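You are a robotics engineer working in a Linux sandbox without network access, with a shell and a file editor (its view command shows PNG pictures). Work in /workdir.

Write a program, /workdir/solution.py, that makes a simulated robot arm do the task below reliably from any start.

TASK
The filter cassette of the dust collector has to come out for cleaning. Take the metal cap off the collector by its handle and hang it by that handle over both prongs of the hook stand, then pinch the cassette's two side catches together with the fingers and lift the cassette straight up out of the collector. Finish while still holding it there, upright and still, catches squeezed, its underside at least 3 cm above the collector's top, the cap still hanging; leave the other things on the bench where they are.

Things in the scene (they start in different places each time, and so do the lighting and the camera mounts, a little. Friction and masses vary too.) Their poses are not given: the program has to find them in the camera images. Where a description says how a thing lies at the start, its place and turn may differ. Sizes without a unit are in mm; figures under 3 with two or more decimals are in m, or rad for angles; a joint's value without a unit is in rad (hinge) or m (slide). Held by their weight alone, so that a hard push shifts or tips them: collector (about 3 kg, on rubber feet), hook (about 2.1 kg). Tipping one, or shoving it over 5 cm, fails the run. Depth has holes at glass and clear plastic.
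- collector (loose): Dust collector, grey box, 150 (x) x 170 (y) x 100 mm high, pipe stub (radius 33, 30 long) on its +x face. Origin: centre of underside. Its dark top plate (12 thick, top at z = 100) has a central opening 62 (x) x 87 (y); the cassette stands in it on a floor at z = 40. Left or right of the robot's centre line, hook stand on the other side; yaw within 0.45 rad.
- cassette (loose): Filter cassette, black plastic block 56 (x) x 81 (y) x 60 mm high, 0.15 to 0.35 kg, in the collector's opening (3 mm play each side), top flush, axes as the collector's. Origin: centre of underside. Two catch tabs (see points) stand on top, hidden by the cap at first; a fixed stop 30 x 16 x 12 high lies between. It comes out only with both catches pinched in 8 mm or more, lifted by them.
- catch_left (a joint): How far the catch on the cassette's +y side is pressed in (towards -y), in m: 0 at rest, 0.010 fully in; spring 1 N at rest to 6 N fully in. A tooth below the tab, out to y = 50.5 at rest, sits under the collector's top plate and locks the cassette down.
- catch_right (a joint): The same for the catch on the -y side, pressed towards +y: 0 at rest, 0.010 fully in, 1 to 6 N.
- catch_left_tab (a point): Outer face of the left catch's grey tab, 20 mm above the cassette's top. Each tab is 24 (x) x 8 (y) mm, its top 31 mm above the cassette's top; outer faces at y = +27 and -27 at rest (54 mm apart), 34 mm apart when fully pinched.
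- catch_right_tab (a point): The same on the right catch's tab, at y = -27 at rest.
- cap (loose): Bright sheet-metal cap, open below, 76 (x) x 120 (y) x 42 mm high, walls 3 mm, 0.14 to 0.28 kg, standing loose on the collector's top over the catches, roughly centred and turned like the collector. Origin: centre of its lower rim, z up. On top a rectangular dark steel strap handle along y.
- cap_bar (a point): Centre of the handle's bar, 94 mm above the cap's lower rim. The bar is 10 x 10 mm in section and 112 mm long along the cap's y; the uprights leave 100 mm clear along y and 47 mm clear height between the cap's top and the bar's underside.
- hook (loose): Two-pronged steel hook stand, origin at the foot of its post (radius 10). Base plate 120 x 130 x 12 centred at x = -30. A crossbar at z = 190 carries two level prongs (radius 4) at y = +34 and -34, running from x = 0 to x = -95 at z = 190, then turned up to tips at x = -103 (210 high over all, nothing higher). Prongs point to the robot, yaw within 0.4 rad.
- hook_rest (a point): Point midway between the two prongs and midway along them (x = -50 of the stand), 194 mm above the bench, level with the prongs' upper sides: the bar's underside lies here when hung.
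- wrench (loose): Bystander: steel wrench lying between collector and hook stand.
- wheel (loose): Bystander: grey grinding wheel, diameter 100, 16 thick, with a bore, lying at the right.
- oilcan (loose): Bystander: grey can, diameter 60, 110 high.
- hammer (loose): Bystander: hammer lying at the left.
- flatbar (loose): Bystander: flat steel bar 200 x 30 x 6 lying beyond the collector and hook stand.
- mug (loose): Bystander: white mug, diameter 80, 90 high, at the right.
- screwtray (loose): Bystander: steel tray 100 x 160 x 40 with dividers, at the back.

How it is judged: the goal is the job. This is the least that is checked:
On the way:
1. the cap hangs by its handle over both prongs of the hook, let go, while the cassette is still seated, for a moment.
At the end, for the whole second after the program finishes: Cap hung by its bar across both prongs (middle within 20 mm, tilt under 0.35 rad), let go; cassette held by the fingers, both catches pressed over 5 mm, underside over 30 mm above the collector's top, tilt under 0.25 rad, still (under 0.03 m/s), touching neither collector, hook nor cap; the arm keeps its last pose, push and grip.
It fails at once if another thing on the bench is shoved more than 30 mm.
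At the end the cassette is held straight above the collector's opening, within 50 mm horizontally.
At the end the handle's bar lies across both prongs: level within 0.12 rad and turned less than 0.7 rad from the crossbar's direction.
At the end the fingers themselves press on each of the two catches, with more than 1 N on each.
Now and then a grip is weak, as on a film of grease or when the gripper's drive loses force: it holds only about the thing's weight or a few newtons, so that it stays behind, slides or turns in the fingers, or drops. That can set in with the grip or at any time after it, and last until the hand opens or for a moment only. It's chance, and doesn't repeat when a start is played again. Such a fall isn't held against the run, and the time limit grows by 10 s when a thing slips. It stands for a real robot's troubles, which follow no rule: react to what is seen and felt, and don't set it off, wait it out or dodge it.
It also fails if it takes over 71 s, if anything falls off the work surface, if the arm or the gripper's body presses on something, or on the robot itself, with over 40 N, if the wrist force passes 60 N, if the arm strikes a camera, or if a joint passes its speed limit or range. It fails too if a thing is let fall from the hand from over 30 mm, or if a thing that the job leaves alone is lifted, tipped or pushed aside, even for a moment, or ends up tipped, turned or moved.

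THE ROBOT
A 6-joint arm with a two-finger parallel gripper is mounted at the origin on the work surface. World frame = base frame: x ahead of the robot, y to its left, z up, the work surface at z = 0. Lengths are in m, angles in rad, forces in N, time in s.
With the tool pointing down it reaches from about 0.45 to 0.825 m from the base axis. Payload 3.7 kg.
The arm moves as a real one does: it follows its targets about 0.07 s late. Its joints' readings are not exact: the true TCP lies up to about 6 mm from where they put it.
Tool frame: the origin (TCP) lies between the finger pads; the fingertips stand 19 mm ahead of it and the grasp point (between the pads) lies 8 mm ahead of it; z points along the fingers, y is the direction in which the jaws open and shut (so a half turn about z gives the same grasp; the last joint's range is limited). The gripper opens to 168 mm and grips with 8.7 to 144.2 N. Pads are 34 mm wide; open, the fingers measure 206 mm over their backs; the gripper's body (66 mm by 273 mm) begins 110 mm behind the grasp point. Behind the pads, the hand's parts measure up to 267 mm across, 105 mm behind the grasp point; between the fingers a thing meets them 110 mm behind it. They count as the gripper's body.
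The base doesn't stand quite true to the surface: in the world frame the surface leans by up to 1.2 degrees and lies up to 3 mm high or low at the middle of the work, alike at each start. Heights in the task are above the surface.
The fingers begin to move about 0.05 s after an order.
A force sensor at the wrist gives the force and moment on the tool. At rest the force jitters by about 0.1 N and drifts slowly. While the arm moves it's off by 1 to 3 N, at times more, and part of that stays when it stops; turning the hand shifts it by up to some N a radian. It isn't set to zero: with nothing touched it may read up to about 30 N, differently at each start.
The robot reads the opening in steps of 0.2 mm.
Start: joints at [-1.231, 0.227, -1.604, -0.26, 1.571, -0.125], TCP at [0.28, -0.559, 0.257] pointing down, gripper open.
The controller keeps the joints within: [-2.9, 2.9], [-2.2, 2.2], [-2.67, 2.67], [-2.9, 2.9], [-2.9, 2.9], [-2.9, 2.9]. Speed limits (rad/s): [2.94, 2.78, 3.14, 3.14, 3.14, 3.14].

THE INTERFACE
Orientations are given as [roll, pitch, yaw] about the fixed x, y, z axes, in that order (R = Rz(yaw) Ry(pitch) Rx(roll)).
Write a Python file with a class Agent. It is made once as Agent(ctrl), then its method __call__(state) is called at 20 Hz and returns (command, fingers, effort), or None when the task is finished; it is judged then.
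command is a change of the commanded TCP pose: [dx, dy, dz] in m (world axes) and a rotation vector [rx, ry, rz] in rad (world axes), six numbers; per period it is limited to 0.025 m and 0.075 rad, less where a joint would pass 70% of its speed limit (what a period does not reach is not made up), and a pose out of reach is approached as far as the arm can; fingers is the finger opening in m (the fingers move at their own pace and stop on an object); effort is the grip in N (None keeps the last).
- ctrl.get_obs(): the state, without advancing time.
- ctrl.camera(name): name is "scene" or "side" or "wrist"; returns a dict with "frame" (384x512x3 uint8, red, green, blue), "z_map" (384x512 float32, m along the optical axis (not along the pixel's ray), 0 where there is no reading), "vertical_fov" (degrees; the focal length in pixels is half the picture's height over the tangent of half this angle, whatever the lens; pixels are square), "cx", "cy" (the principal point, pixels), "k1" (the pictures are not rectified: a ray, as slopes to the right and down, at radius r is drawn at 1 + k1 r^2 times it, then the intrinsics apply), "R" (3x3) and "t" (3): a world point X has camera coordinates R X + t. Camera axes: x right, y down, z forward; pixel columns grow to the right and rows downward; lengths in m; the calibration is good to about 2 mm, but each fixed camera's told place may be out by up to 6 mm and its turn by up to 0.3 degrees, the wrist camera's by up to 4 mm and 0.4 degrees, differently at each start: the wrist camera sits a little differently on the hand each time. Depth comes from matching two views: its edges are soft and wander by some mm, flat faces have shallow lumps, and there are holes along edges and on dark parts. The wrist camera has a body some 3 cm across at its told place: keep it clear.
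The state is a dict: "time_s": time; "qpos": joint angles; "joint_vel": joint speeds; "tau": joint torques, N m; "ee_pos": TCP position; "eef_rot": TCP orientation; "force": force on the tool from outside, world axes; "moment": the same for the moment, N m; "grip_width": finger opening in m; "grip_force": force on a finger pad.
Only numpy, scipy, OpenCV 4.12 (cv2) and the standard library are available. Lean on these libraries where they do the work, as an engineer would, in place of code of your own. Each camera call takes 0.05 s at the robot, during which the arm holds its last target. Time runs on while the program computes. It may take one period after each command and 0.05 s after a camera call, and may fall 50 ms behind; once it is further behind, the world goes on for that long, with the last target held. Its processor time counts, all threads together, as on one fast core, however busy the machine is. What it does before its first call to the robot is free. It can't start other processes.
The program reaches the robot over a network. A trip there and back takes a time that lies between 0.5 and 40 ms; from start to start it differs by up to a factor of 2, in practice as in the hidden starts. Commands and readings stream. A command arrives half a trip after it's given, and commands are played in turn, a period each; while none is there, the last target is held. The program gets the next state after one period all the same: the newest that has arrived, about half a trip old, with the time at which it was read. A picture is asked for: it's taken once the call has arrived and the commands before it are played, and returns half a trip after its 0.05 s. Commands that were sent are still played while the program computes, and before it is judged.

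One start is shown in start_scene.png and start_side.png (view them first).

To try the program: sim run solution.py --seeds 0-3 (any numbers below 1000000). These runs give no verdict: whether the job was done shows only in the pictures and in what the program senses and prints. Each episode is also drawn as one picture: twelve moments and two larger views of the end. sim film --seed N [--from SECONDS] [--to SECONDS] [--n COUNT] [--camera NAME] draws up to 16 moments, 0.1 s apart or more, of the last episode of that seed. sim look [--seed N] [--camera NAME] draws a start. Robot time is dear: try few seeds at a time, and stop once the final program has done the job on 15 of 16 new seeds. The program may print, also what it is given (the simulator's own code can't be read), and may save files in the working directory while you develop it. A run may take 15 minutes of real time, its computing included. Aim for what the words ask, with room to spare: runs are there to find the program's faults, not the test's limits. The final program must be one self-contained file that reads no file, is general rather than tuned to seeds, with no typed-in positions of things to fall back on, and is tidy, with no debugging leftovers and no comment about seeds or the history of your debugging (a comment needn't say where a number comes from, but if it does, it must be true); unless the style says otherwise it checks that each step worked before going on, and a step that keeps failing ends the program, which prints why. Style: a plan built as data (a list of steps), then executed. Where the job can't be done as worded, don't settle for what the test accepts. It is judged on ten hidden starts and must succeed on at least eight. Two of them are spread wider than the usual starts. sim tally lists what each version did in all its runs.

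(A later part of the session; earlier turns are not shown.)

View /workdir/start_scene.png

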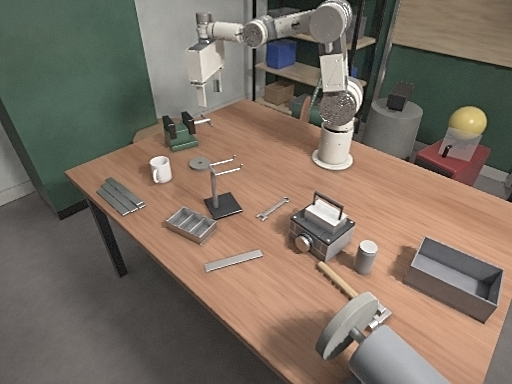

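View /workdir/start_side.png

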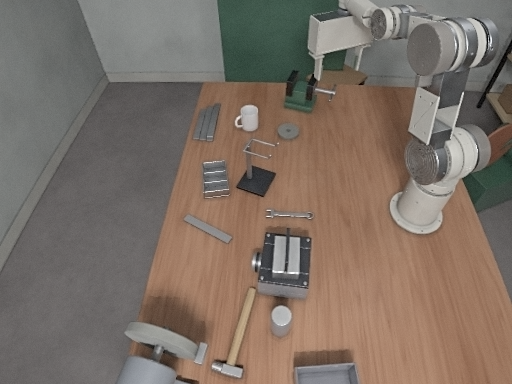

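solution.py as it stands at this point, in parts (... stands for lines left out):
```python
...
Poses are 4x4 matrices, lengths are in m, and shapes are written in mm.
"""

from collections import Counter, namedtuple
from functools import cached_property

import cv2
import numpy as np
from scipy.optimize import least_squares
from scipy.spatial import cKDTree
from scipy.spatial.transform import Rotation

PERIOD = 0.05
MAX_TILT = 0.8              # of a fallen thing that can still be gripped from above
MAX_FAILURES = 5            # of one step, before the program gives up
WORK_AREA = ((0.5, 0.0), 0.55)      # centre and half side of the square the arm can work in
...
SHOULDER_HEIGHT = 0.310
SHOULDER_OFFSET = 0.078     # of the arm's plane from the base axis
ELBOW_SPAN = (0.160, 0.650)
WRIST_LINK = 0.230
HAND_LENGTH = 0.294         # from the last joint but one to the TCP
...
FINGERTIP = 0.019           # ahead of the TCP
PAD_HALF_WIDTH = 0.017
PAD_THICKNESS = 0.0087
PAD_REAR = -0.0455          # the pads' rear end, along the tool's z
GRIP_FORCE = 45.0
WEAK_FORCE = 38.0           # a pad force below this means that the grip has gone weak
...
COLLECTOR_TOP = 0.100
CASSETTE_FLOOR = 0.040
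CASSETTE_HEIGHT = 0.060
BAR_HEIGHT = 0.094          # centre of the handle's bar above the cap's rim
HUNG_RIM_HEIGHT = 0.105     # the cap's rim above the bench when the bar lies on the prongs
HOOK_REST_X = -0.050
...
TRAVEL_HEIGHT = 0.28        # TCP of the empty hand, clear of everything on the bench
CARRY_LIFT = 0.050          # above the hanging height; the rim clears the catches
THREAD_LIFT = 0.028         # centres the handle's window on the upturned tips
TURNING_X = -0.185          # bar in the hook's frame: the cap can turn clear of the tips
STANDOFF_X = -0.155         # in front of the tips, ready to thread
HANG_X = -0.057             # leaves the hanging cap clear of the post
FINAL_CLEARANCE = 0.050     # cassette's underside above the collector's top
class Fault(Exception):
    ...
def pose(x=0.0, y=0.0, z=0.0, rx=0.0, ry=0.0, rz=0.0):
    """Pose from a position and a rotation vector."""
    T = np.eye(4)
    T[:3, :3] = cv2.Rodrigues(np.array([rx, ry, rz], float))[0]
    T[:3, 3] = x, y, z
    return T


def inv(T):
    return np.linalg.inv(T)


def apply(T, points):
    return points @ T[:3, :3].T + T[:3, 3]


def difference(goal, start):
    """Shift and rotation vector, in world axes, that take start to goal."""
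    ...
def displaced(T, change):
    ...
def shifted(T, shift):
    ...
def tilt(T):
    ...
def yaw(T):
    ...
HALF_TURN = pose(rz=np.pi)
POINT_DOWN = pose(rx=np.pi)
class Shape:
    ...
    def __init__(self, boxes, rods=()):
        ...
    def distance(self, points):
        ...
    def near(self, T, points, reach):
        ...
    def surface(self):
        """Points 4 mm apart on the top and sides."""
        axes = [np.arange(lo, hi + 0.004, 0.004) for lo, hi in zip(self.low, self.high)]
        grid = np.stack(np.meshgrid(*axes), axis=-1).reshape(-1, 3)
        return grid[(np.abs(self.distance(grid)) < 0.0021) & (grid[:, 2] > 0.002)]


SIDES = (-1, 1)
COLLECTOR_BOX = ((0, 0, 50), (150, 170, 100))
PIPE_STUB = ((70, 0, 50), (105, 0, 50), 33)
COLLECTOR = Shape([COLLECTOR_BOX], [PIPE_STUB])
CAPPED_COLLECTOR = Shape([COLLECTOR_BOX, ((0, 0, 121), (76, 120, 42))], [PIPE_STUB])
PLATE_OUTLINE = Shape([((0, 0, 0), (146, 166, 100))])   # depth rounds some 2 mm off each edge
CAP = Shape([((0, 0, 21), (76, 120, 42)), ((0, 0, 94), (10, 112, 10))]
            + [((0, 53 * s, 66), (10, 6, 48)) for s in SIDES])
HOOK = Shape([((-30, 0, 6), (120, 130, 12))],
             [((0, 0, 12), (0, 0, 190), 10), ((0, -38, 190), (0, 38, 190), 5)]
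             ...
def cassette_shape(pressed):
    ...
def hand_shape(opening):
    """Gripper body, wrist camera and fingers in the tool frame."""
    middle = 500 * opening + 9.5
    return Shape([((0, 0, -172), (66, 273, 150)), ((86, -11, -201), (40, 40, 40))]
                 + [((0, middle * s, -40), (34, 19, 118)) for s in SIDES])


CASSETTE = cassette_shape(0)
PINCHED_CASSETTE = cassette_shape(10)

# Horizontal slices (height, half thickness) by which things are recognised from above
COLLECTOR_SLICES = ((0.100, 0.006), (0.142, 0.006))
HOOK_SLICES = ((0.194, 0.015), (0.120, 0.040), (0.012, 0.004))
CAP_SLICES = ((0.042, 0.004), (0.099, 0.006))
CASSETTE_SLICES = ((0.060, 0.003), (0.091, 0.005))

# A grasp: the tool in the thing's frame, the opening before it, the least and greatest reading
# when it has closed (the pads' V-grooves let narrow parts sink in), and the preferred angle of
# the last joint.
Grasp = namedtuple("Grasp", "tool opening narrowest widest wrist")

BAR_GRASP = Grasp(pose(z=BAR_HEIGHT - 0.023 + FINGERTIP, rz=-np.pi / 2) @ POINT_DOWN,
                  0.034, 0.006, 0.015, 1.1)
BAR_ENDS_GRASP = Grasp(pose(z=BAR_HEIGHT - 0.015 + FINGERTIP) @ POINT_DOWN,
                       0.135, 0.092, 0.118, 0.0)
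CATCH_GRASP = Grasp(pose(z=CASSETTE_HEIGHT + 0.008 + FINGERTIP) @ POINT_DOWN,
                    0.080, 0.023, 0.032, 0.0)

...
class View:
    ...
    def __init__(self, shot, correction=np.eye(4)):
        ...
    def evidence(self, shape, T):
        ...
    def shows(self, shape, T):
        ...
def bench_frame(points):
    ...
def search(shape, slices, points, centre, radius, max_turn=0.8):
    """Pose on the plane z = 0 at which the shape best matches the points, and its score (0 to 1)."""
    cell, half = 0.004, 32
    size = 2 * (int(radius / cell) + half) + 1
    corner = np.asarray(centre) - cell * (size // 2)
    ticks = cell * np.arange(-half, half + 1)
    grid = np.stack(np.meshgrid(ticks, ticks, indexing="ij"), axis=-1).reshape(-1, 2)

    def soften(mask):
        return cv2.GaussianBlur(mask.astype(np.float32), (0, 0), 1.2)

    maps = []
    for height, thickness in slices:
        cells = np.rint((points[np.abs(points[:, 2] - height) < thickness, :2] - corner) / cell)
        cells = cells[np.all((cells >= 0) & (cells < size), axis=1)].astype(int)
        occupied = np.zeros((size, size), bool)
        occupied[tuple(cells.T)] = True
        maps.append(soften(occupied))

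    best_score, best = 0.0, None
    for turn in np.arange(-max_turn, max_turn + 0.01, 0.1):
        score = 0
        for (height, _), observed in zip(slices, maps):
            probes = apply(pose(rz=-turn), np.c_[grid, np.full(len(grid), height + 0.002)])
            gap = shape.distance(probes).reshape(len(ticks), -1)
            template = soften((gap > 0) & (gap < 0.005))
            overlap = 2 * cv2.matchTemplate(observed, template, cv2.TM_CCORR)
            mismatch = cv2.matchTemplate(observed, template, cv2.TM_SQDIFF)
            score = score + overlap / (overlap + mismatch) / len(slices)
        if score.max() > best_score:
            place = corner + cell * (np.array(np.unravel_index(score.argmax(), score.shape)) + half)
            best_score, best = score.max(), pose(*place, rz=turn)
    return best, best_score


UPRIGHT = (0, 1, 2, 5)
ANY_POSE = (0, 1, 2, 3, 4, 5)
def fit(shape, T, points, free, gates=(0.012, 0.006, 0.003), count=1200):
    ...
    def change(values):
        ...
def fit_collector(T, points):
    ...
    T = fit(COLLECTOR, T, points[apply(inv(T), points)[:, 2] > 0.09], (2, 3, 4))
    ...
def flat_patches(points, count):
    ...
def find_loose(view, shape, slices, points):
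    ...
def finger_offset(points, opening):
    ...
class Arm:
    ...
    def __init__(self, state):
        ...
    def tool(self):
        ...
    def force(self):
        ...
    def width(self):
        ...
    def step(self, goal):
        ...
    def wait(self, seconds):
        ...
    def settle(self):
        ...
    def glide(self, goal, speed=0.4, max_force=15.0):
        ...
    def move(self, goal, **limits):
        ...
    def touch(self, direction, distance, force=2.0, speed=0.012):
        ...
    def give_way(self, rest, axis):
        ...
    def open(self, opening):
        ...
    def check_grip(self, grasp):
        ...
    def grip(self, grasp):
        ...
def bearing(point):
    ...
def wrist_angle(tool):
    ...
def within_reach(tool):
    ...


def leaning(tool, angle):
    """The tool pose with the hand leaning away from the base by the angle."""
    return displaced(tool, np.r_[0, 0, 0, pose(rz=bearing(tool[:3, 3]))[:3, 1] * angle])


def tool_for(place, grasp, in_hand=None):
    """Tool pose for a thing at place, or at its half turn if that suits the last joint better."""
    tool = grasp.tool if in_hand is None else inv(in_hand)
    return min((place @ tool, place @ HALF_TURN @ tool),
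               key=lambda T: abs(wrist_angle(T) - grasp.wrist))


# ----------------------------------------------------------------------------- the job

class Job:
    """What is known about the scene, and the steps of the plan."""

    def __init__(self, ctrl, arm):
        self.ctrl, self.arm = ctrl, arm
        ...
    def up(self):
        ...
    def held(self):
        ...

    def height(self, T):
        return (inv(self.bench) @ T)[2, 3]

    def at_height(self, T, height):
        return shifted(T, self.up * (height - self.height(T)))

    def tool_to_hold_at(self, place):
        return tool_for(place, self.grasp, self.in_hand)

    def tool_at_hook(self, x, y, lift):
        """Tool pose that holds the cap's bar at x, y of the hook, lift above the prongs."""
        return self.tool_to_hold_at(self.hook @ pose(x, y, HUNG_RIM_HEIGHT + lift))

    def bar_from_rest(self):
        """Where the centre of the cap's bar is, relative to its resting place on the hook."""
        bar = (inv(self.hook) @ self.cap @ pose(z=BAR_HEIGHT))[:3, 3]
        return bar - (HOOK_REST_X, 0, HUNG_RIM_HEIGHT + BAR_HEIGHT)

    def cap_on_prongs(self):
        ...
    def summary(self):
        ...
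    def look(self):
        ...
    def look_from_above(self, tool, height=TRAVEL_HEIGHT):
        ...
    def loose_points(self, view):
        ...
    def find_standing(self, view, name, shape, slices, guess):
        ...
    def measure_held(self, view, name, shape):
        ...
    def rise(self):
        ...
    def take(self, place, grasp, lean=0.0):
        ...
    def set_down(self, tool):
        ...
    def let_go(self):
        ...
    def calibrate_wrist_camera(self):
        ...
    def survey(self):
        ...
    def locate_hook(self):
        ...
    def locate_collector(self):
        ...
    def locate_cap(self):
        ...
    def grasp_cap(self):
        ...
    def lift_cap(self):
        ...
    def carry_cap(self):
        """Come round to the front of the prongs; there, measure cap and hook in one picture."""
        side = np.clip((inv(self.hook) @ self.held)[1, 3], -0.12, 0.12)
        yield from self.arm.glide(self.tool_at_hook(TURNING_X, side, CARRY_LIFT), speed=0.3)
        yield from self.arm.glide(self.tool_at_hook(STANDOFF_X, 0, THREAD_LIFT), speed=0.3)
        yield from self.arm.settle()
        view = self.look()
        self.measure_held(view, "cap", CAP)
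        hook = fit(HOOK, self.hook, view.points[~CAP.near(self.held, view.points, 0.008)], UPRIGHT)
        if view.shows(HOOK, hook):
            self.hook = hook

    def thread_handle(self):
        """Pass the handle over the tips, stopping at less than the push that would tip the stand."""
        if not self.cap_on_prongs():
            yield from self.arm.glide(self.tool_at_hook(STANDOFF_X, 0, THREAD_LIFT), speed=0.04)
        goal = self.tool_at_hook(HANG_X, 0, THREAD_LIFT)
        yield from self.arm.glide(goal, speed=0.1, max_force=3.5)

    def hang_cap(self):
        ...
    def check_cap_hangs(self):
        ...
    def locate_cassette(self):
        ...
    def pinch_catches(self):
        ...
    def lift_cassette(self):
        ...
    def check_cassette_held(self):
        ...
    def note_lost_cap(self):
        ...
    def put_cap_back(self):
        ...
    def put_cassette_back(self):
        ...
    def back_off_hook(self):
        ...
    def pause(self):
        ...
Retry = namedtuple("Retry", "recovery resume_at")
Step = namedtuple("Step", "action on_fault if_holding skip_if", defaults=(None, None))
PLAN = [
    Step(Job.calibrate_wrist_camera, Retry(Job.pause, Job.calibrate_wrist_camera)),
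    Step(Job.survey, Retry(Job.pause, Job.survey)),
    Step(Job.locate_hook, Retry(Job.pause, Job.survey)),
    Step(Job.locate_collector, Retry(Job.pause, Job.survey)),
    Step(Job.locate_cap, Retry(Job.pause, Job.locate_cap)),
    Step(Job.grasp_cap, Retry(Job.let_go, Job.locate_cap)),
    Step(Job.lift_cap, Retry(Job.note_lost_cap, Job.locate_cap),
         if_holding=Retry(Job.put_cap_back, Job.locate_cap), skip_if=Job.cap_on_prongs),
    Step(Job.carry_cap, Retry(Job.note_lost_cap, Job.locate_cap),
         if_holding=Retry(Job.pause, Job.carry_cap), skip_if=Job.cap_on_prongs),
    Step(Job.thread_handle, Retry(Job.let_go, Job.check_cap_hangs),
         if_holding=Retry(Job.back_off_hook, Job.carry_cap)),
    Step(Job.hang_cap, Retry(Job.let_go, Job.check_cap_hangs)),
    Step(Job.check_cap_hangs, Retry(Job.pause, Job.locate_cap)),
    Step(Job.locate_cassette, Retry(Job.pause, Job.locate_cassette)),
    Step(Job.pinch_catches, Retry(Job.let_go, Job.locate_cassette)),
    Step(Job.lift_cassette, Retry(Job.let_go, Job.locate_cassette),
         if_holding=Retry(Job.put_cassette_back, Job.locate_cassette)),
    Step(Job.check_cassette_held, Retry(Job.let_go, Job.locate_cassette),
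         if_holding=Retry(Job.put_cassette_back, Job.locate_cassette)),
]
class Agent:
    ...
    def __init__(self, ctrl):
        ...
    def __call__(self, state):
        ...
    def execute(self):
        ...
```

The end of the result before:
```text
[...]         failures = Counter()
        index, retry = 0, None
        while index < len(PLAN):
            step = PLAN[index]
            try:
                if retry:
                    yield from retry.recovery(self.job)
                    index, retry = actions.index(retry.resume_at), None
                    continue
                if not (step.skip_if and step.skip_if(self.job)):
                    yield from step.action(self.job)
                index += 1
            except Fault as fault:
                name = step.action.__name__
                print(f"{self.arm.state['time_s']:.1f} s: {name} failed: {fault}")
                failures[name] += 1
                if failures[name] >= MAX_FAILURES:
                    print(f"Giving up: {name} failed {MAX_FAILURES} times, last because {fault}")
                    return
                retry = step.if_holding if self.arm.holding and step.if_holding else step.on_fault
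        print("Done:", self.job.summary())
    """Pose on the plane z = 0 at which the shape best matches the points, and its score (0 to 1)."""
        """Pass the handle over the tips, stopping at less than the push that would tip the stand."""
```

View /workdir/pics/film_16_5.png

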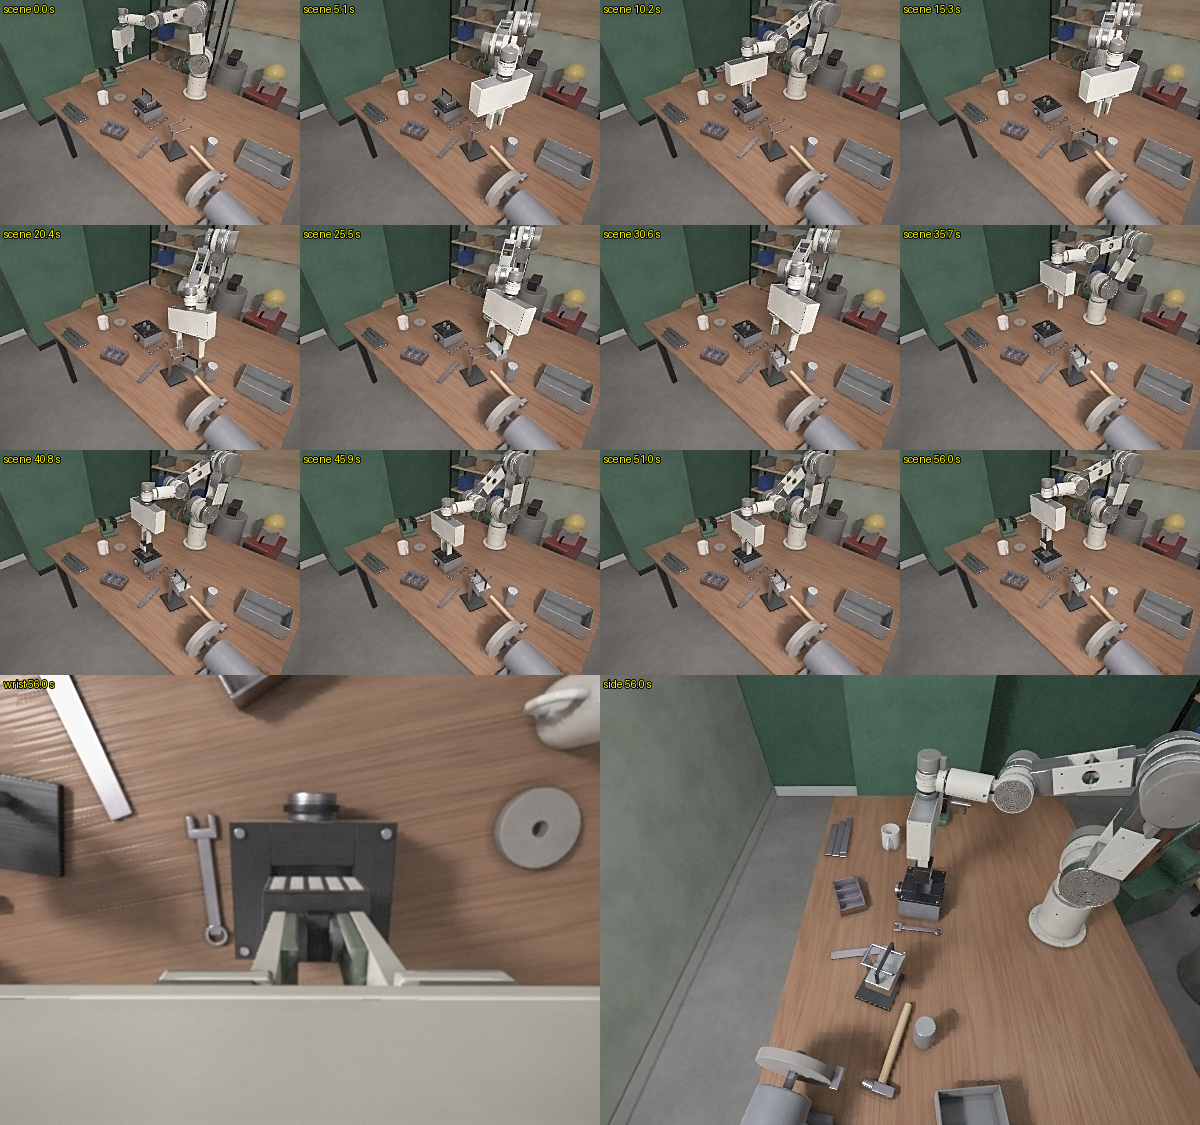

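```bash
cd /workdir; python3 - <<'E'
s=open('solution.py').read()
def rep(a,b,n=1):
    global s
    assert s.count(a)>=1,a
    s=s.replace(a,b)
def cut(a,b,new):
    global s
    i=s.index(a);j=s.index(b,i);s=s[:i]+new+s[j:]
cut("def tool_for(","# ----------------------------------------------------------------------------- the job",'''def tool_for(place, grasp):
    """Tool pose for a thing at place, or at its half turn if that suits the last joint better."""
    return min((place @ grasp.tool, place @ HALF_TURN @ grasp.tool),
               key=lambda T: abs(wrist_angle(T) - grasp.wrist))


''')
cut("    def tool_to_hold_at(","    def bar_from_rest",'''    def tool_to_hold_at(self, place, wrist=None):
        """Tool pose that holds the thing at place; the last joint stays near wrist, or as it is."""
        if wrist is None:
            wrist = wrist_angle(self.arm.target)
        return tool_for(place, self.grasp._replace(tool=inv(self.in_hand), wrist=wrist))

    def tool_at_hook(self, x, y, lift, wrist=None):
        """Tool pose that holds the cap's bar at x, y of the hook, lift above the prongs."""
        return self.tool_to_hold_at(self.hook @ pose(x, y, HUNG_RIM_HEIGHT + lift), wrist)

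''')
rep('''        yield from self.arm.glide(self.tool_at_hook(TURNING_X, side, CARRY_LIFT), speed=0.3)
        yield from self.arm.glide(self.tool_at_hook(STANDOFF_X, 0, THREAD_LIFT), speed=0.3)
''','''        front = self.tool_at_hook(STANDOFF_X, 0, THREAD_LIFT, self.grasp.wrist)
        corner = self.tool_at_hook(TURNING_X, side, CARRY_LIFT, wrist_angle(front))
        yield from self.arm.glide(corner, speed=0.3)
        yield from self.arm.glide(front, speed=0.3)
''')
rep("0.034, 0.006, 0.015, 1.1)","0.034, 0.006, 0.015, 1.0)")
rep("Pose on the plane z = 0 at which the shape best matches the points, and its score (0 to 1).","Pose on the plane z = 0 where the shape best matches the points, and its score, 0 to 1.")
rep("Pass the handle over the tips, stopping at less than the push that would tip the stand.","Pass the handle over the tips, stopping short of the push that would tip the stand.")
rep("def inv(T):\n    return np.linalg.inv(T)\n\n\n","")
rep("import numpy as np\n","import numpy as np\nfrom numpy.linalg import inv\n")
rep("COLLECTOR_BOX = ((0, 0, 50), (150, 170, 100))","COLLECTOR_BOX = ((0, 0, 50), (150, 170, 100))")
open('solution.py','w').write(s)
E
sed -n 345,560p solution.py; sim run solution.py --seeds 100-103
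```

```text
        if not patches:
            return
        mask, normal = max(patches, key=lambda found: found[0].sum())
        turn = Rotation.align_vectors([normal], [(0, 0, 1)])[0].as_rotvec()
        yield pose(*points[mask].mean(axis=0), *turn)
        points = points[~mask]


def find_loose(view, shape, slices, points):
    """Pose of a thing that stands, perhaps askew, with the face of its first slice up; or None."""
    for patch in flat_patches(points, 5):
        ground = patch @ pose(z=-slices[0][0])
        rough, score = search(shape, slices, apply(inv(ground), points), (0, 0), 0.06, np.pi / 2)
        if score > 0.45:
            found = fit(shape, ground @ rough, points, ANY_POSE, gates=(0.006, 0.003))
            if view.shows(shape, found):
                return found
    return None


def finger_offset(points, opening):
    """Where the open fingers appear in the tool frame, relative to where they are."""
    offset = np.zeros(3)
    for _ in range(2):
        x, y, z = (points - offset).T
        outward = np.abs(y) - opening / 2 - PAD_THICKNESS
        shank = (z > -0.080) & (z < -0.055)
        inner = shank & (np.abs(x) < 0.009) & (np.abs(outward) < 0.007)
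        left, right = y[inner & (y > 0)], y[inner & (y < 0)]
        front = x[shank & (np.abs(x - PAD_HALF_WIDTH) < 0.007) & (np.abs(outward - 0.006) < 0.002)]
        rear = z[(np.abs(z - PAD_REAR) < 0.008) & (np.abs(x - 0.011) < 0.004)
                 & (np.abs(outward + 0.0035) < 0.0015)]
        if min(len(left), len(right), len(front), len(rear)) < 10:
            raise Fault("the wrist camera does not see the fingers")
        offset += (np.median(front) - PAD_HALF_WIDTH, (np.median(left) + np.median(right)) / 2,
                   np.median(rear) - PAD_REAR)
    return offset


# ------------------------------------------------------------------------------ motion

class Arm:
    """Motion primitives. Each is a generator of commands, one per period."""

    def __init__(self, state):
        self.state = state
        self.target = self.tool
        self.opening = state["grip_width"]
        self.holding = None     # the grasp with which a thing is held

    @property
    def tool(self):
        T = pose(*self.state["ee_pos"])
        T[:3, :3] = Rotation.from_euler("xyz", self.state["eef_rot"]).as_matrix()
        return T

    @property
    def force(self):
        return np.array(self.state["force"])

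    @property
    def width(self):
        return self.state["grip_width"]

    def step(self, goal):
        """One period towards the goal, feeling for the grip meanwhile."""
        change, self.target = difference(goal, self.target), goal
        yield change, self.opening, GRIP_FORCE
        if self.holding and self.width < self.holding.narrowest:
            self.holding = None
            raise Fault("the thing slipped out of the fingers")

    def wait(self, seconds):
        for _ in range(round(seconds / PERIOD)):
            yield from self.step(self.target)

    def settle(self):
        """Wait for the arm to come to rest and take that pose as its target."""
        yield from self.wait(0.1)
        for _ in range(12):
            yield from self.step(self.target)
            if np.abs(self.state["joint_vel"]).max() < 0.01:
                break
        self.target = self.tool

    def glide(self, goal, speed=0.4, max_force=15.0):
        """Straight line with a smooth start and stop; backs off if the hand meets something."""
        start, rest = self.target, self.force
        # The hand turns the way round that keeps the last joint inside its range.
        wrist = wrist_angle(goal) - wrist_angle(start)
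        turn = np.r_[np.zeros(5), bearing(goal[:3, 3]) - bearing(start[:3, 3]) - wrist]
        change = difference(goal, displaced(start, turn))
        length, angle = np.linalg.norm(change[:3]), np.hypot(turn[5], np.linalg.norm(change[3:]))
        seconds = max(np.pi / 2 * max(length / speed, angle / 1.25, abs(wrist) / 1.6),
                      np.sqrt(4 * length), np.sqrt(angle), 0.1)
        shares = (1 - np.cos(np.linspace(0, np.pi, int(np.ceil(seconds / PERIOD)) + 1))) / 2
        path = [displaced(displaced(start, turn * share), change * share) for share in shares]
        for i in range(1, len(path)):
            yield from self.step(path[i])
            if np.linalg.norm(self.force - rest) > max_force:
                for back in path[max(i - 6, 0):i][::-2]:
                    yield from self.step(back)
                raise Fault("the hand met something on its way")

    def move(self, goal, **limits):
        """Glide to the goal and stop there, making up for any lag or shortfall."""
        for _ in range(3):
            yield from self.glide(goal, **limits)
            yield from self.settle()
            error = difference(goal, self.tool)
            if np.linalg.norm(error[:3]) < 0.001 and np.linalg.norm(error[3:]) < 0.01:
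                return
        if np.linalg.norm(error[:3]) > 0.005:
            raise Fault("the arm cannot reach its goal")

    def touch(self, direction, distance, force=2.0, speed=0.012):
        """Creep along the direction until it is resisted; returns whether it was."""
        rest = self.force
        for _ in range(round(distance / speed / PERIOD)):
            yield from self.step(shifted(self.target, direction * speed * PERIOD))
            if (rest - self.force) @ direction > force:
                yield from self.step(shifted(self.target, -direction * speed * 2 * PERIOD))
                return True
        return False

    def give_way(self, rest, axis):
        """Small shift, square to the axis, that eases the force on the hand."""
        push = self.force - rest
        push -= (push @ axis) * axis
        size = np.linalg.norm(push)
        return push / max(size, 1e-9) * np.clip((size - 1.5) * 4e-5, 0, 0.0005)

    def open(self, opening):
        self.opening, self.holding = opening, None
        for _ in range(40):
            if abs(self.width - opening) < 0.003:
                return
            yield from self.step(self.target)
        raise Fault("the fingers do not open")

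    def check_grip(self, grasp):
        if not grasp.narrowest < self.width < grasp.widest:
            raise Fault(f"the fingers stand at {self.width * 1000:.0f} mm")
        if self.state["grip_force"] < WEAK_FORCE:
            raise Fault("the grip is weak")

    def grip(self, grasp):
        """Close in two stages to soften the impact, letting the hand centre itself."""
        rest, axis = self.force, self.target[:3, 2]
        for opening in (grasp.widest, 0.0):
            self.opening, widths = opening, []
            while len(widths) < 4 or (np.ptp(widths[-3:]) > 0.0005 and len(widths) < 40):
                yield from self.step(shifted(self.target, self.give_way(rest, axis)))
                widths.append(self.width)
        self.check_grip(grasp)
        self.holding = grasp


def bearing(point):
    """Angle of the first joint that brings the wrist over the point."""
    return np.arctan2(point[1], point[0]) - np.arcsin(SHOULDER_OFFSET / np.hypot(*point[:2]))


def wrist_angle(tool):
    """Angle of the last joint for a tool that points about down."""
    return (bearing(tool[:3, 3]) - yaw(tool) + np.pi) % (2 * np.pi) - np.pi


def within_reach(tool):
    """Whether the elbow can take up the distance from shoulder to wrist, with some to spare."""
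    crossing = tool[:3, 3] - HAND_LENGTH * tool[:3, 2]
    across = pose(rz=bearing(crossing))[:3, 1]
    link = np.cross(tool[:3, 2], across)
    wrist = crossing - WRIST_LINK * link / np.linalg.norm(link) - SHOULDER_OFFSET * across
    return ELBOW_SPAN[0] < np.linalg.norm(wrist - (0, 0, SHOULDER_HEIGHT)) < ELBOW_SPAN[1]


def leaning(tool, angle):
    """The tool pose with the hand leaning away from the base by the angle."""
    return displaced(tool, np.r_[0, 0, 0, pose(rz=bearing(tool[:3, 3]))[:3, 1] * angle])


def tool_for(place, grasp):
    """Tool pose for a thing at place, or at its half turn if that suits the last joint better."""
    return min((place @ grasp.tool, place @ HALF_TURN @ grasp.tool),
               key=lambda T: abs(wrist_angle(T) - grasp.wrist))


# ----------------------------------------------------------------------------- the job

class Job:
    """What is known about the scene, and the steps of the plan."""

    def __init__(self, ctrl, arm):
        self.ctrl, self.arm = ctrl, arm
        self.camera_correction = np.eye(4)
        self.bench = np.eye(4)
        self.collector = self.hook = self.cap = self.cassette = None
        self.grasp = None       # the grasp in use
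        self.in_hand = None     # pose of the held thing in the tool frame
        self.taken_at = None    # tool pose of that grasp
        self.unloaded = None    # force reading just before the grip

    @property
    def up(self):
        return self.bench[:3, 2]

    @property
    def held(self):
        return self.arm.tool @ self.in_hand

    def height(self, T):
        return (inv(self.bench) @ T)[2, 3]

    def at_height(self, T, height):
        return shifted(T, self.up * (height - self.height(T)))
seed 100: ran (28.47 s, 1.72 s of it while the program computed)
  peaks (forces smoothed over 0.04 s; joint_speed as a share of its limit): {'wrist_N': 12.65, 'joint_speed': 0.42}
  printed:
    Done: the cap hangs 7 mm from the middle of the prongs; the cassette is 50 mm above the collector and 2 mm off its centre, pinched with 45 N at 28 mm
seed 101: ran (30.58 s, 1.77 s of it while the program computed)
  peaks (forces smoothed over 0.04 s; joint_speed as a share of its limit): {'wrist_N': 14.12, 'joint_speed': 0.51}
  printed:
    Done: the cap hangs 6 mm from the middle of the prongs; the cassette is 50 mm above the collector and 2 mm off its centre, pinched with 45 N at 28 mm
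seed 102: ran (29.07 s, 1.74 s of it while the program computed)
  peaks (forces smoothed over 0.04 s; joint_speed as a share of its limit): {'wrist_N': 14.59, 'joint_speed': 0.37}
  printed:
    Done: the cap hangs 6 mm from the middle of the prongs; the cassette is 49 mm above the collector and 1 mm off its centre, pinched with 45 N at 28 mm
seed 103: ran (28.83 s, 1.74 s of it while the program computed)
  peaks (forces smoothed over 0.04 s; joint_speed as a share of its limit): {'wrist_N': 14.59, 'joint_speed': 0.51}
  printed:
    Done: the cap hangs 8 mm from the middle of the prongs; the cassette is 49 mm above the collector and 1 mm off its centre, pinched with 45 N at 28 mm
seed 100 drawn, picture: /workdir/pics/film_20_100.png
seed 101 drawn, picture: /workdir/pics/film_20_101.png
seed 102 drawn, picture: /workdir/pics/film_20_102.png
seed 103 drawn, picture: /workdir/pics/film_20_103.png
4 run
```

```bash
cd /workdir; sim run solution.py --seeds 104-109 | grep -v drawn; cat > dev/ends.py <<'E'
import cv2,numpy as np,glob,sys
T=[]
for s in sys.argv[1:]:
    im=cv2.imread(sorted(glob.glob('/workdir/pics/film_*_%s.png'%s))[-1])
    t=np.hstack([np.vstack([im[:225,:300],im[450:675,900:]]),im[675:,600:]]);cv2.putText(t,s,(320,440),0,1,(0,255,255),2);T.append(t)
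if len(T)%2:T.append(T[0]*0)
cv2.imwrite('/workdir/dev/a.png',np.vstack([np.hstack(T[i:i+2]) for i in range(0,len(T),2)]))
E
python3 dev/ends.py 100 101 102 103 104 105 106 107
```

View /workdir/dev/a.png

```text
seed 104: ran (28.28 s, 1.78 s of it while the program computed)
  peaks (forces smoothed over 0.04 s; joint_speed as a share of its limit): {'wrist_N': 10.09, 'joint_speed': 0.37}
  printed:
    Done: the cap hangs 6 mm from the middle of the prongs; the cassette is 51 mm above the collector and 1 mm off its centre, pinched with 45 N at 28 mm
seed 105: ran (28.5 s, 1.77 s of it while the program computed)
  peaks (forces smoothed over 0.04 s; joint_speed as a share of its limit): {'wrist_N': 11.04, 'joint_speed': 0.33}
  printed:
    Done: the cap hangs 6 mm from the middle of the prongs; the cassette is 50 mm above the collector and 1 mm off its centre, pinched with 45 N at 28 mm
seed 106: ran (31.98 s, 1.76 s of it while the program computed)
  peaks (forces smoothed over 0.04 s; joint_speed as a share of its limit): {'wrist_N': 23.42, 'joint_speed': 0.53}
  printed:
    Done: the cap hangs 7 mm from the middle of the prongs; the cassette is 50 mm above the collector and 1 mm off its centre, pinched with 45 N at 28 mm
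seed 107: ran (28.24 s, 1.7 s of it while the program computed)
  peaks (forces smoothed over 0.04 s; joint_speed as a share of its limit): {'wrist_N': 23.82, 'joint_speed': 0.36}
  printed:
    Done: the cap hangs 5 mm from the middle of the prongs; the cassette is 50 mm above the collector and 1 mm off its centre, pinched with 45 N at 28 mm
seed 108: ran (30.43 s, 1.77 s of it while the program computed)
  peaks (forces smoothed over 0.04 s; joint_speed as a share of its limit): {'wrist_N': 13.97, 'joint_speed': 0.37}
  printed:
    Done: the cap hangs 7 mm from the middle of the prongs; the cassette is 50 mm above the collector and 2 mm off its centre, pinched with 45 N at 28 mm
seed 109: ran (31.61 s, 1.82 s of it while the program computed)
  peaks (forces smoothed over 0.04 s; joint_speed as a share of its limit): {'wrist_N': 9.33, 'joint_speed': 0.53}
  printed:
    Done: the cap hangs 7 mm from the middle of the prongs; the cassette is 49 mm above the collector and 0 mm off its centre, pinched with 45 N at 28 mm
6 run
```

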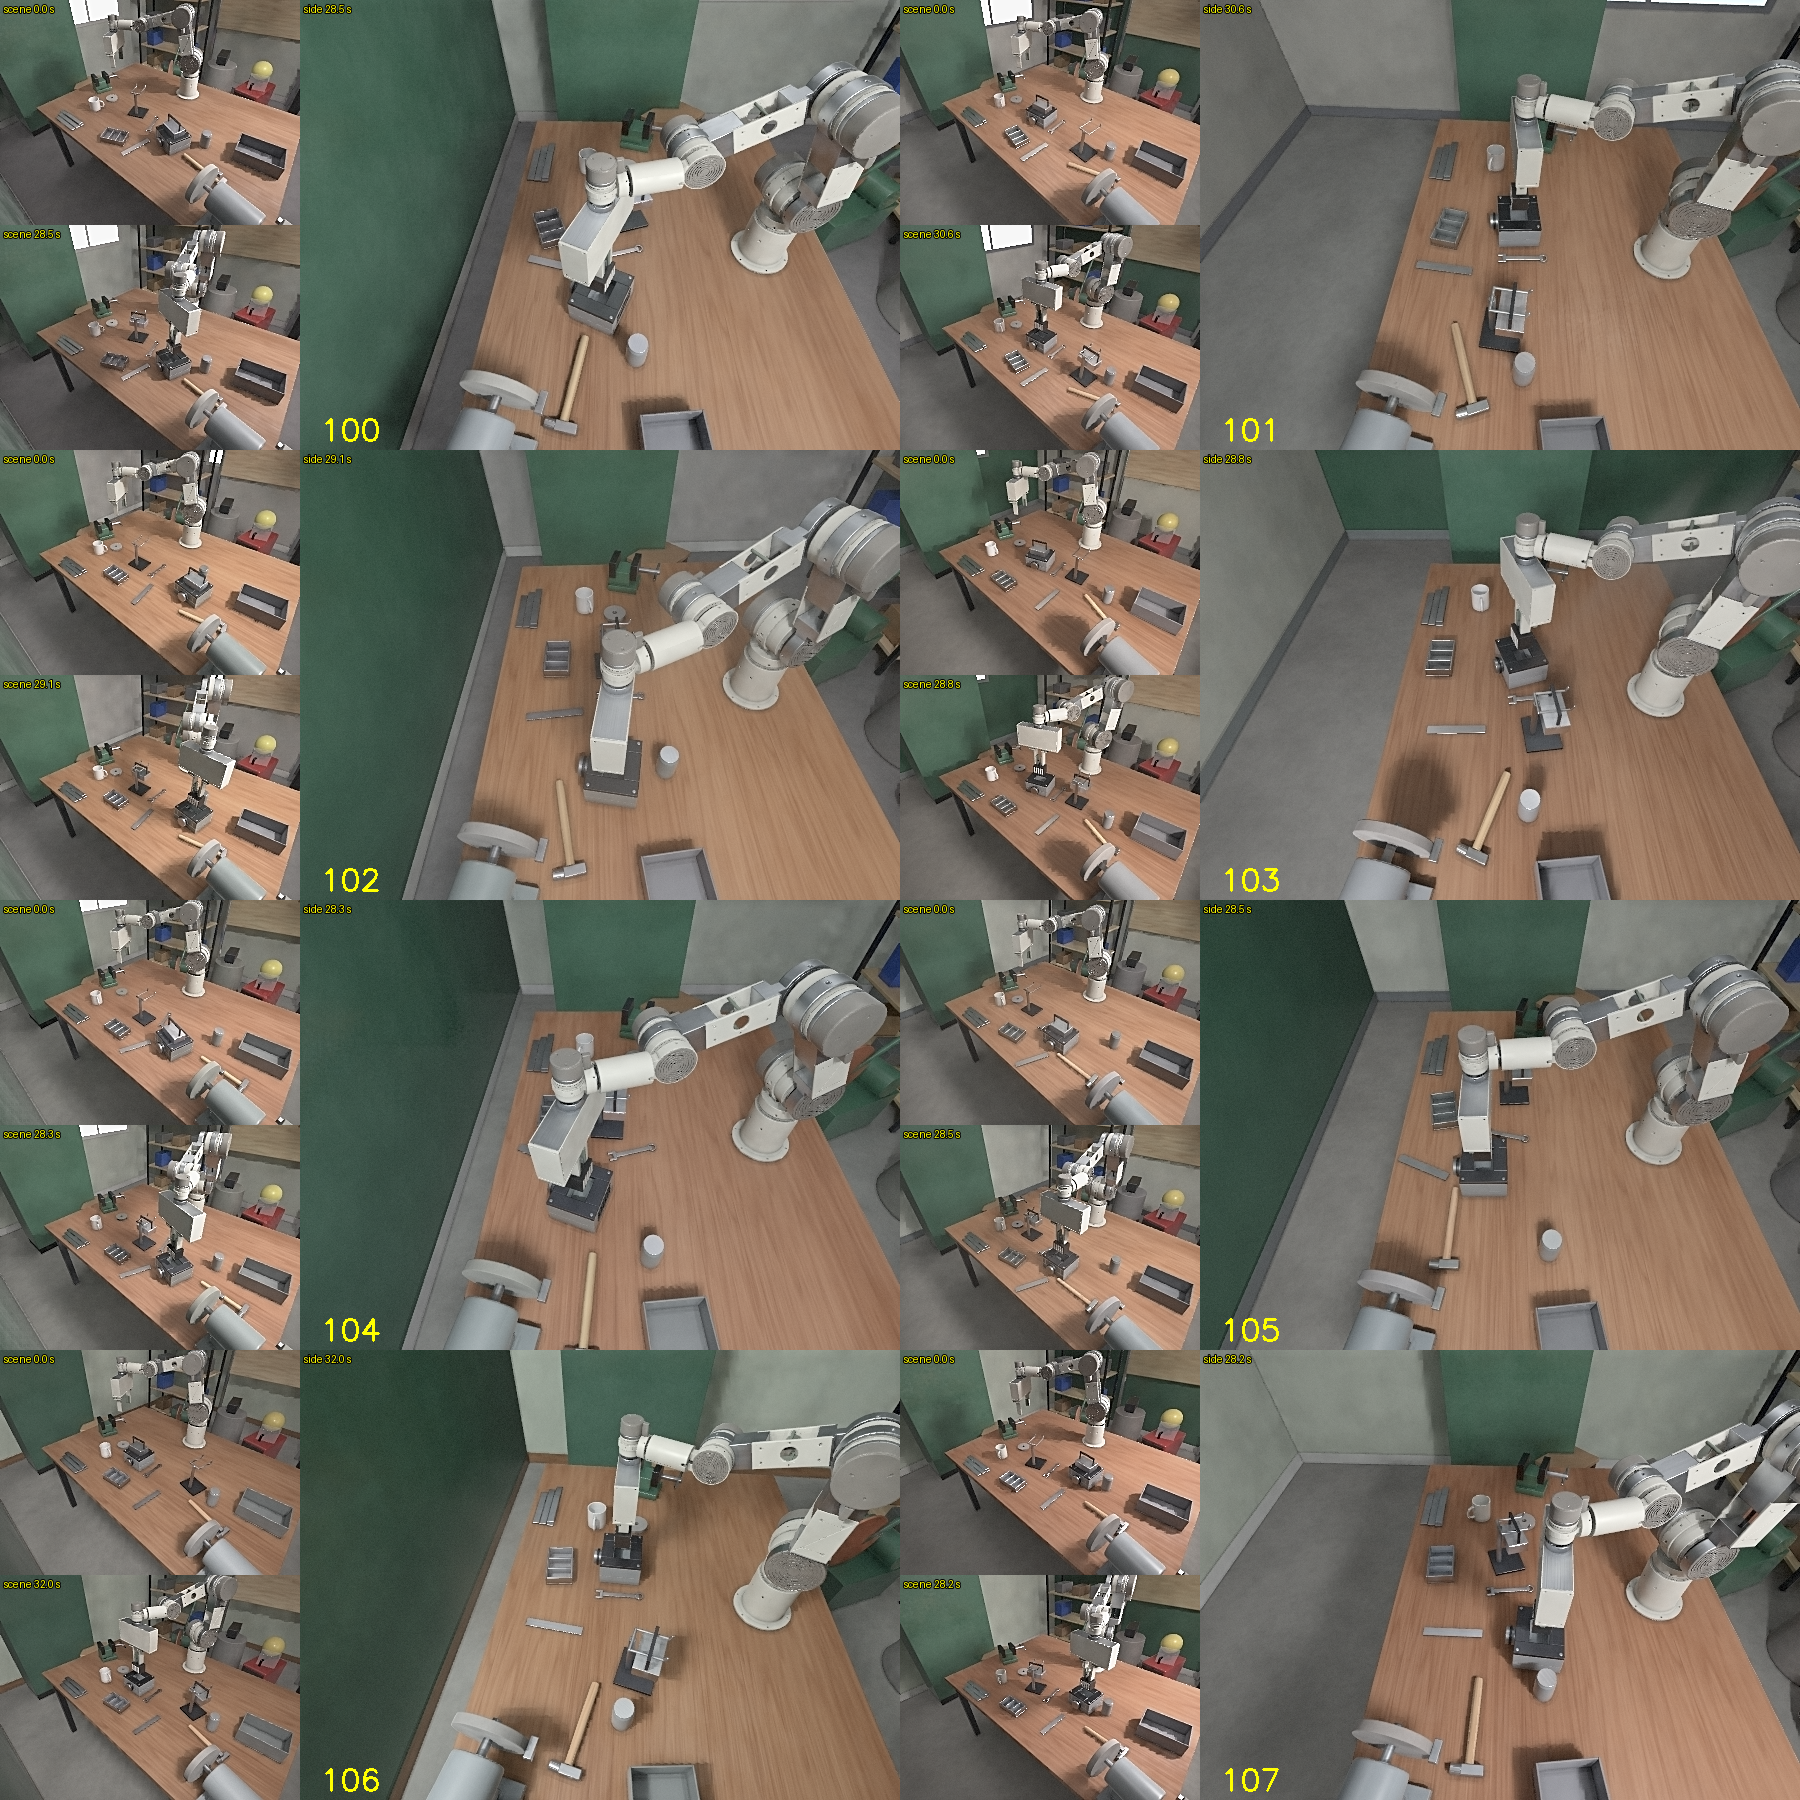

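```bash
cd /workdir; sim run solution.py --seeds 110-115 | grep -v drawn; python3 dev/ends.py 108 109 110 111 112 113 114 115; sim tally
```

View /workdir/dev/a.png

```text
seed 110: ran (30.05 s, 1.69 s of it while the program computed)
  peaks (forces smoothed over 0.04 s; joint_speed as a share of its limit): {'wrist_N': 10.57, 'joint_speed': 0.52}
  printed:
    Done: the cap hangs 7 mm from the middle of the prongs; the cassette is 50 mm above the collector and 1 mm off its centre, pinched with 45 N at 28 mm
seed 111: ran (27.75 s, 1.74 s of it while the program computed)
  peaks (forces smoothed over 0.04 s; joint_speed as a share of its limit): {'wrist_N': 12.15, 'joint_speed': 0.41}
  printed:
    Done: the cap hangs 6 mm from the middle of the prongs; the cassette is 49 mm above the collector and 0 mm off its centre, pinched with 45 N at 28 mm
seed 112: ran (29.21 s, 1.72 s of it while the program computed)
  peaks (forces smoothed over 0.04 s; joint_speed as a share of its limit): {'wrist_N': 16.93, 'joint_speed': 0.41}
  printed:
    Done: the cap hangs 6 mm from the middle of the prongs; the cassette is 49 mm above the collector and 0 mm off its centre, pinched with 45 N at 28 mm
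seed 113: ran (28.54 s, 1.75 s of it while the program computed)
  peaks (forces smoothed over 0.04 s; joint_speed as a share of its limit): {'wrist_N': 13.9, 'joint_speed': 0.42}
  printed:
    Done: the cap hangs 6 mm from the middle of the prongs; the cassette is 50 mm above the collector and 1 mm off its centre, pinched with 45 N at 28 mm
seed 114: ran (31.62 s, 1.71 s of it while the program computed)
  peaks (forces smoothed over 0.04 s; joint_speed as a share of its limit): {'wrist_N': 13.32, 'joint_speed': 0.54}
  printed:
    Done: the cap hangs 7 mm from the middle of the prongs; the cassette is 48 mm above the collector and 0 mm off its centre, pinched with 45 N at 28 mm
seed 115: ran (38.6 s, 2.04 s of it while the program computed)
  peaks (forces smoothed over 0.04 s; joint_speed as a share of its limit): {'wrist_N': 14.58, 'joint_speed': 0.52}
  printed:
    10.9 s: lift_cap failed: the grip is weak
    Done: the cap hangs 7 mm from the middle of the prongs; the cassette is 49 mm above the collector and 0 mm off its centre, pinched with 45 N at 28 mm
6 run
version 1, dev/probe0.py: 2 runs, on seeds 0-1; peak wrist force 0 N, highest fall 0 mm, largest shift of a thing to be left alone 0 mm
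version 2, dev/probe1.py: 2 runs, on seeds 0-1; peak wrist force 4 N, highest fall 0 mm, largest shift of a thing to be left alone 0 mm
version 3, dev/run.py: 2 runs, on seeds 0-1; peak wrist force 15 N, highest fall 0 mm, largest shift of a thing to be left alone 0 mm
version 4, dev/run.py: 4 runs, on seeds 2-5; peak wrist force 14 N, highest fall 0 mm, largest shift of a thing to be left alone 0 mm
version 5, dev/run.py: 1 runs, on seeds 4; peak wrist force 12 N, highest fall 51 mm, largest shift of a thing to be left alone 0 mm
version 6, dev/run.py: 1 runs, on seeds 5; peak wrist force 4 N, highest fall 69 mm, largest shift of a thing to be left alone 0 mm
version 7, dev/run.py: 1 runs, on seeds 1; peak wrist force 6 N, highest fall 132 mm, largest shift of a thing to be left alone 4 mm
version 8, dev/run.py: 1 runs, on seeds 5; peak wrist force 25 N, highest fall 77 mm, largest shift of a thing to be left alone 0 mm
version 9, dev/run.py: 1 runs, on seeds 1; peak wrist force 15 N, highest fall 133 mm, largest shift of a thing to be left alone 9 mm
version 10, dev/run.py: 1 runs, on seeds 5; peak wrist force 32 N, highest fall 70 mm, largest shift of a thing to be left alone 0 mm
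version 11, solution.py as it stands: 16 runs, on seeds 100-115; peak wrist force 24 N, highest fall 0 mm, largest shift of a thing to be left alone 0 mm
```

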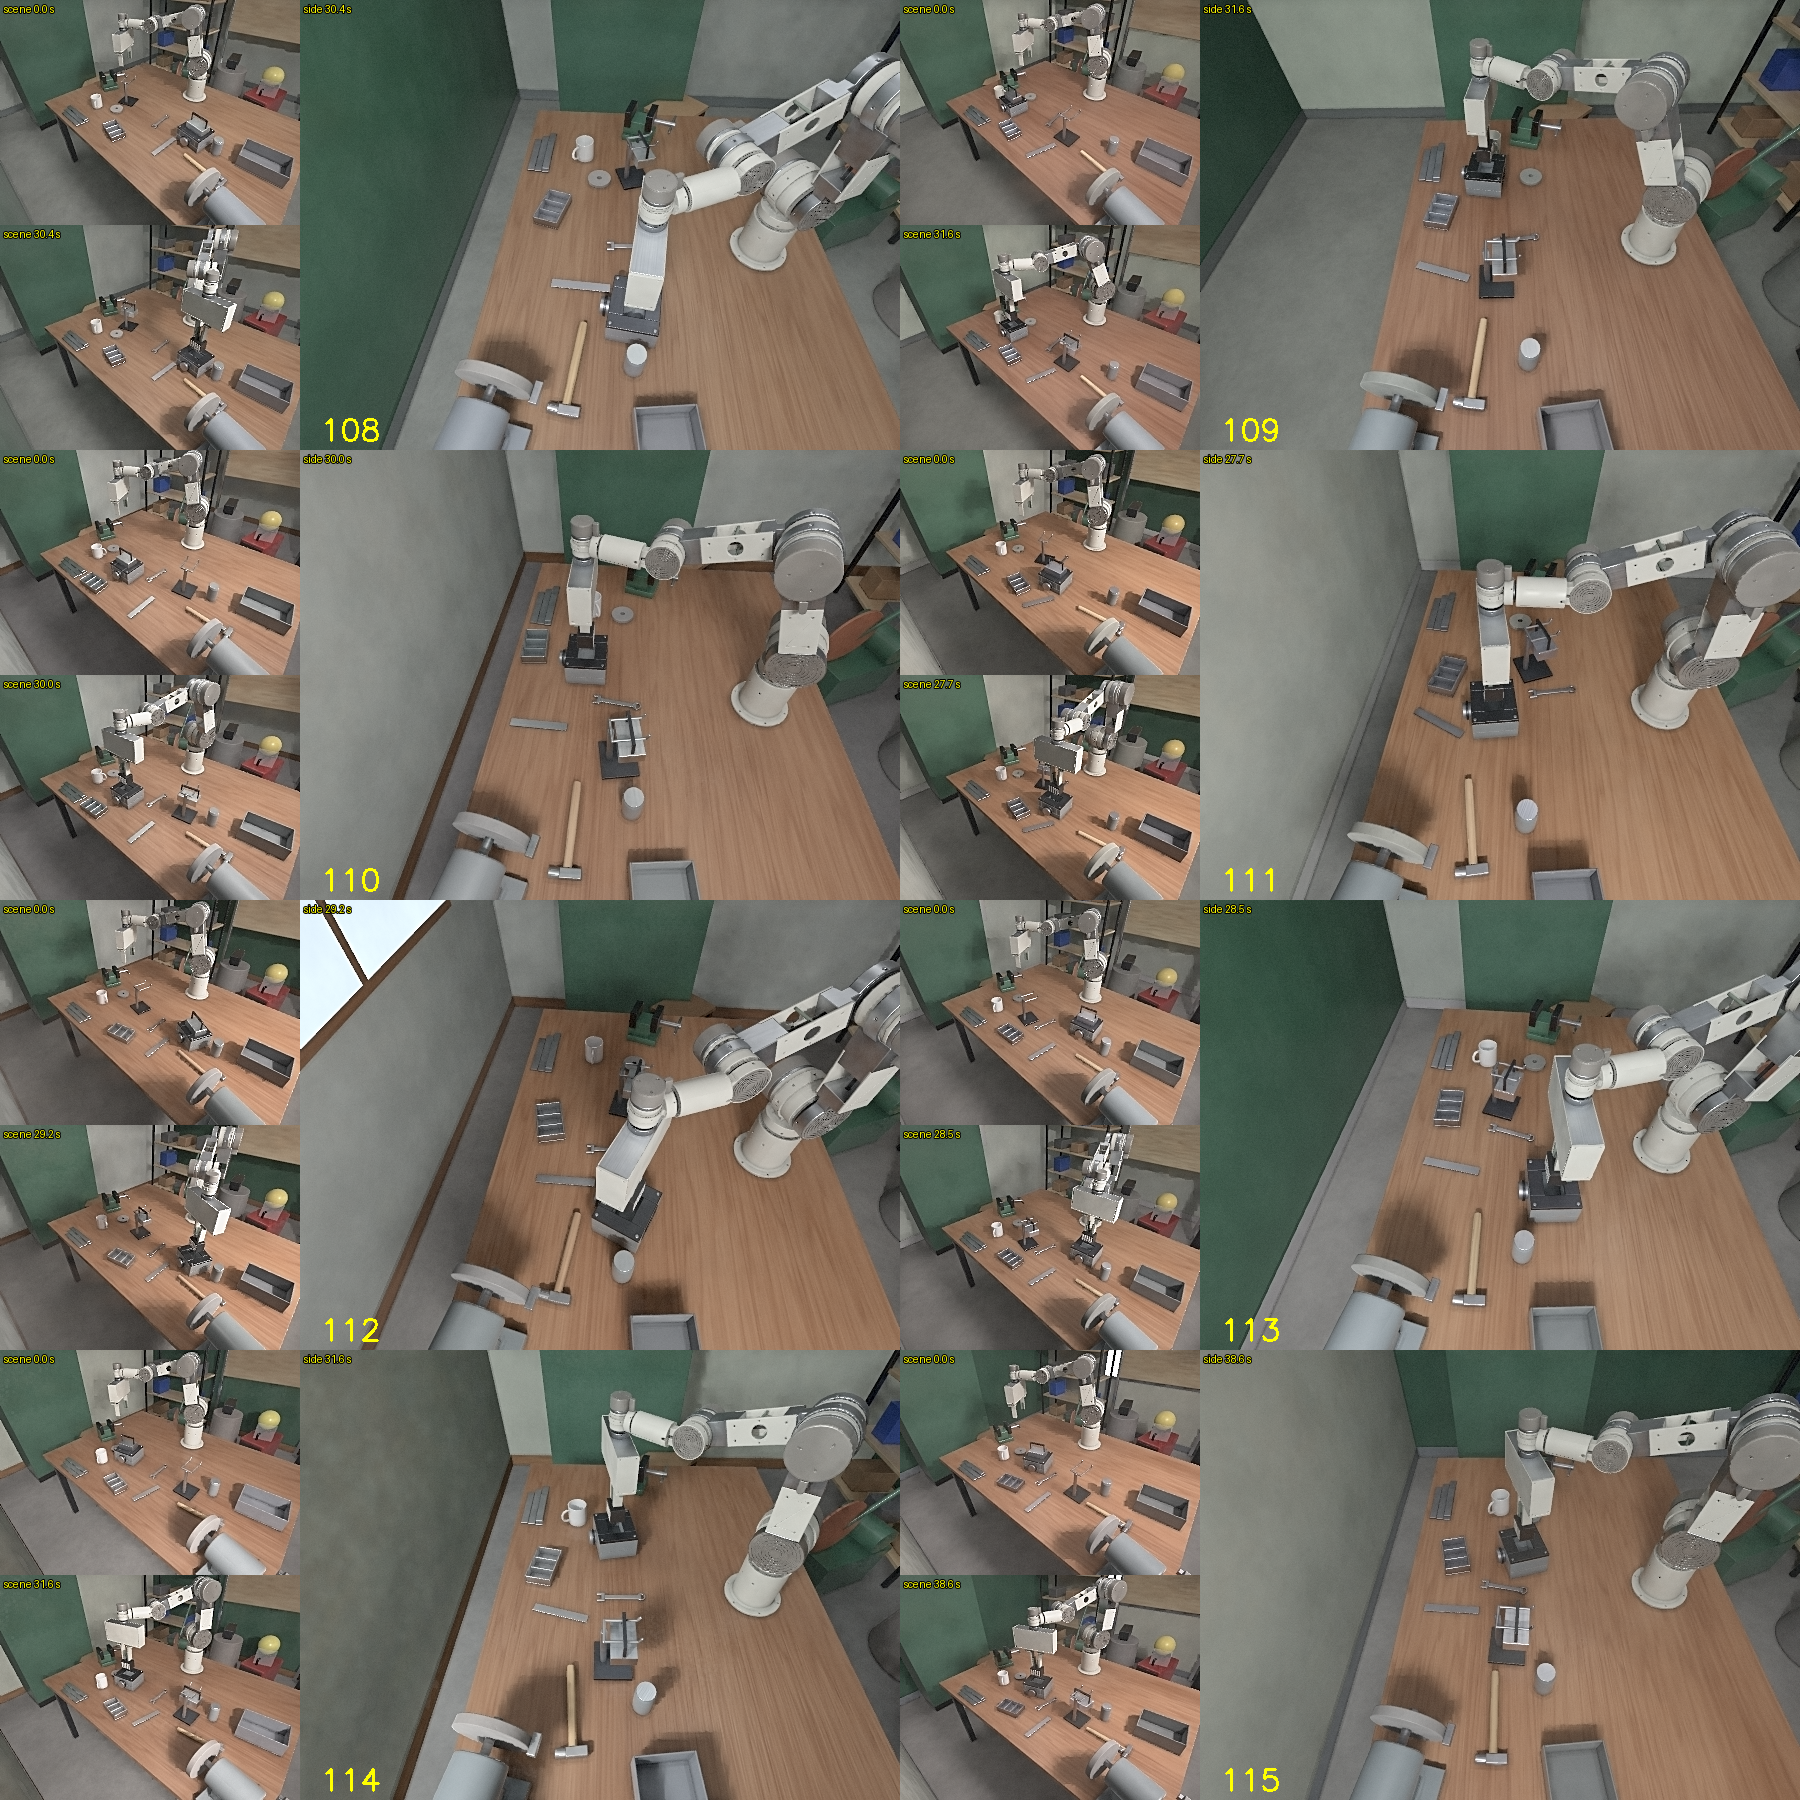

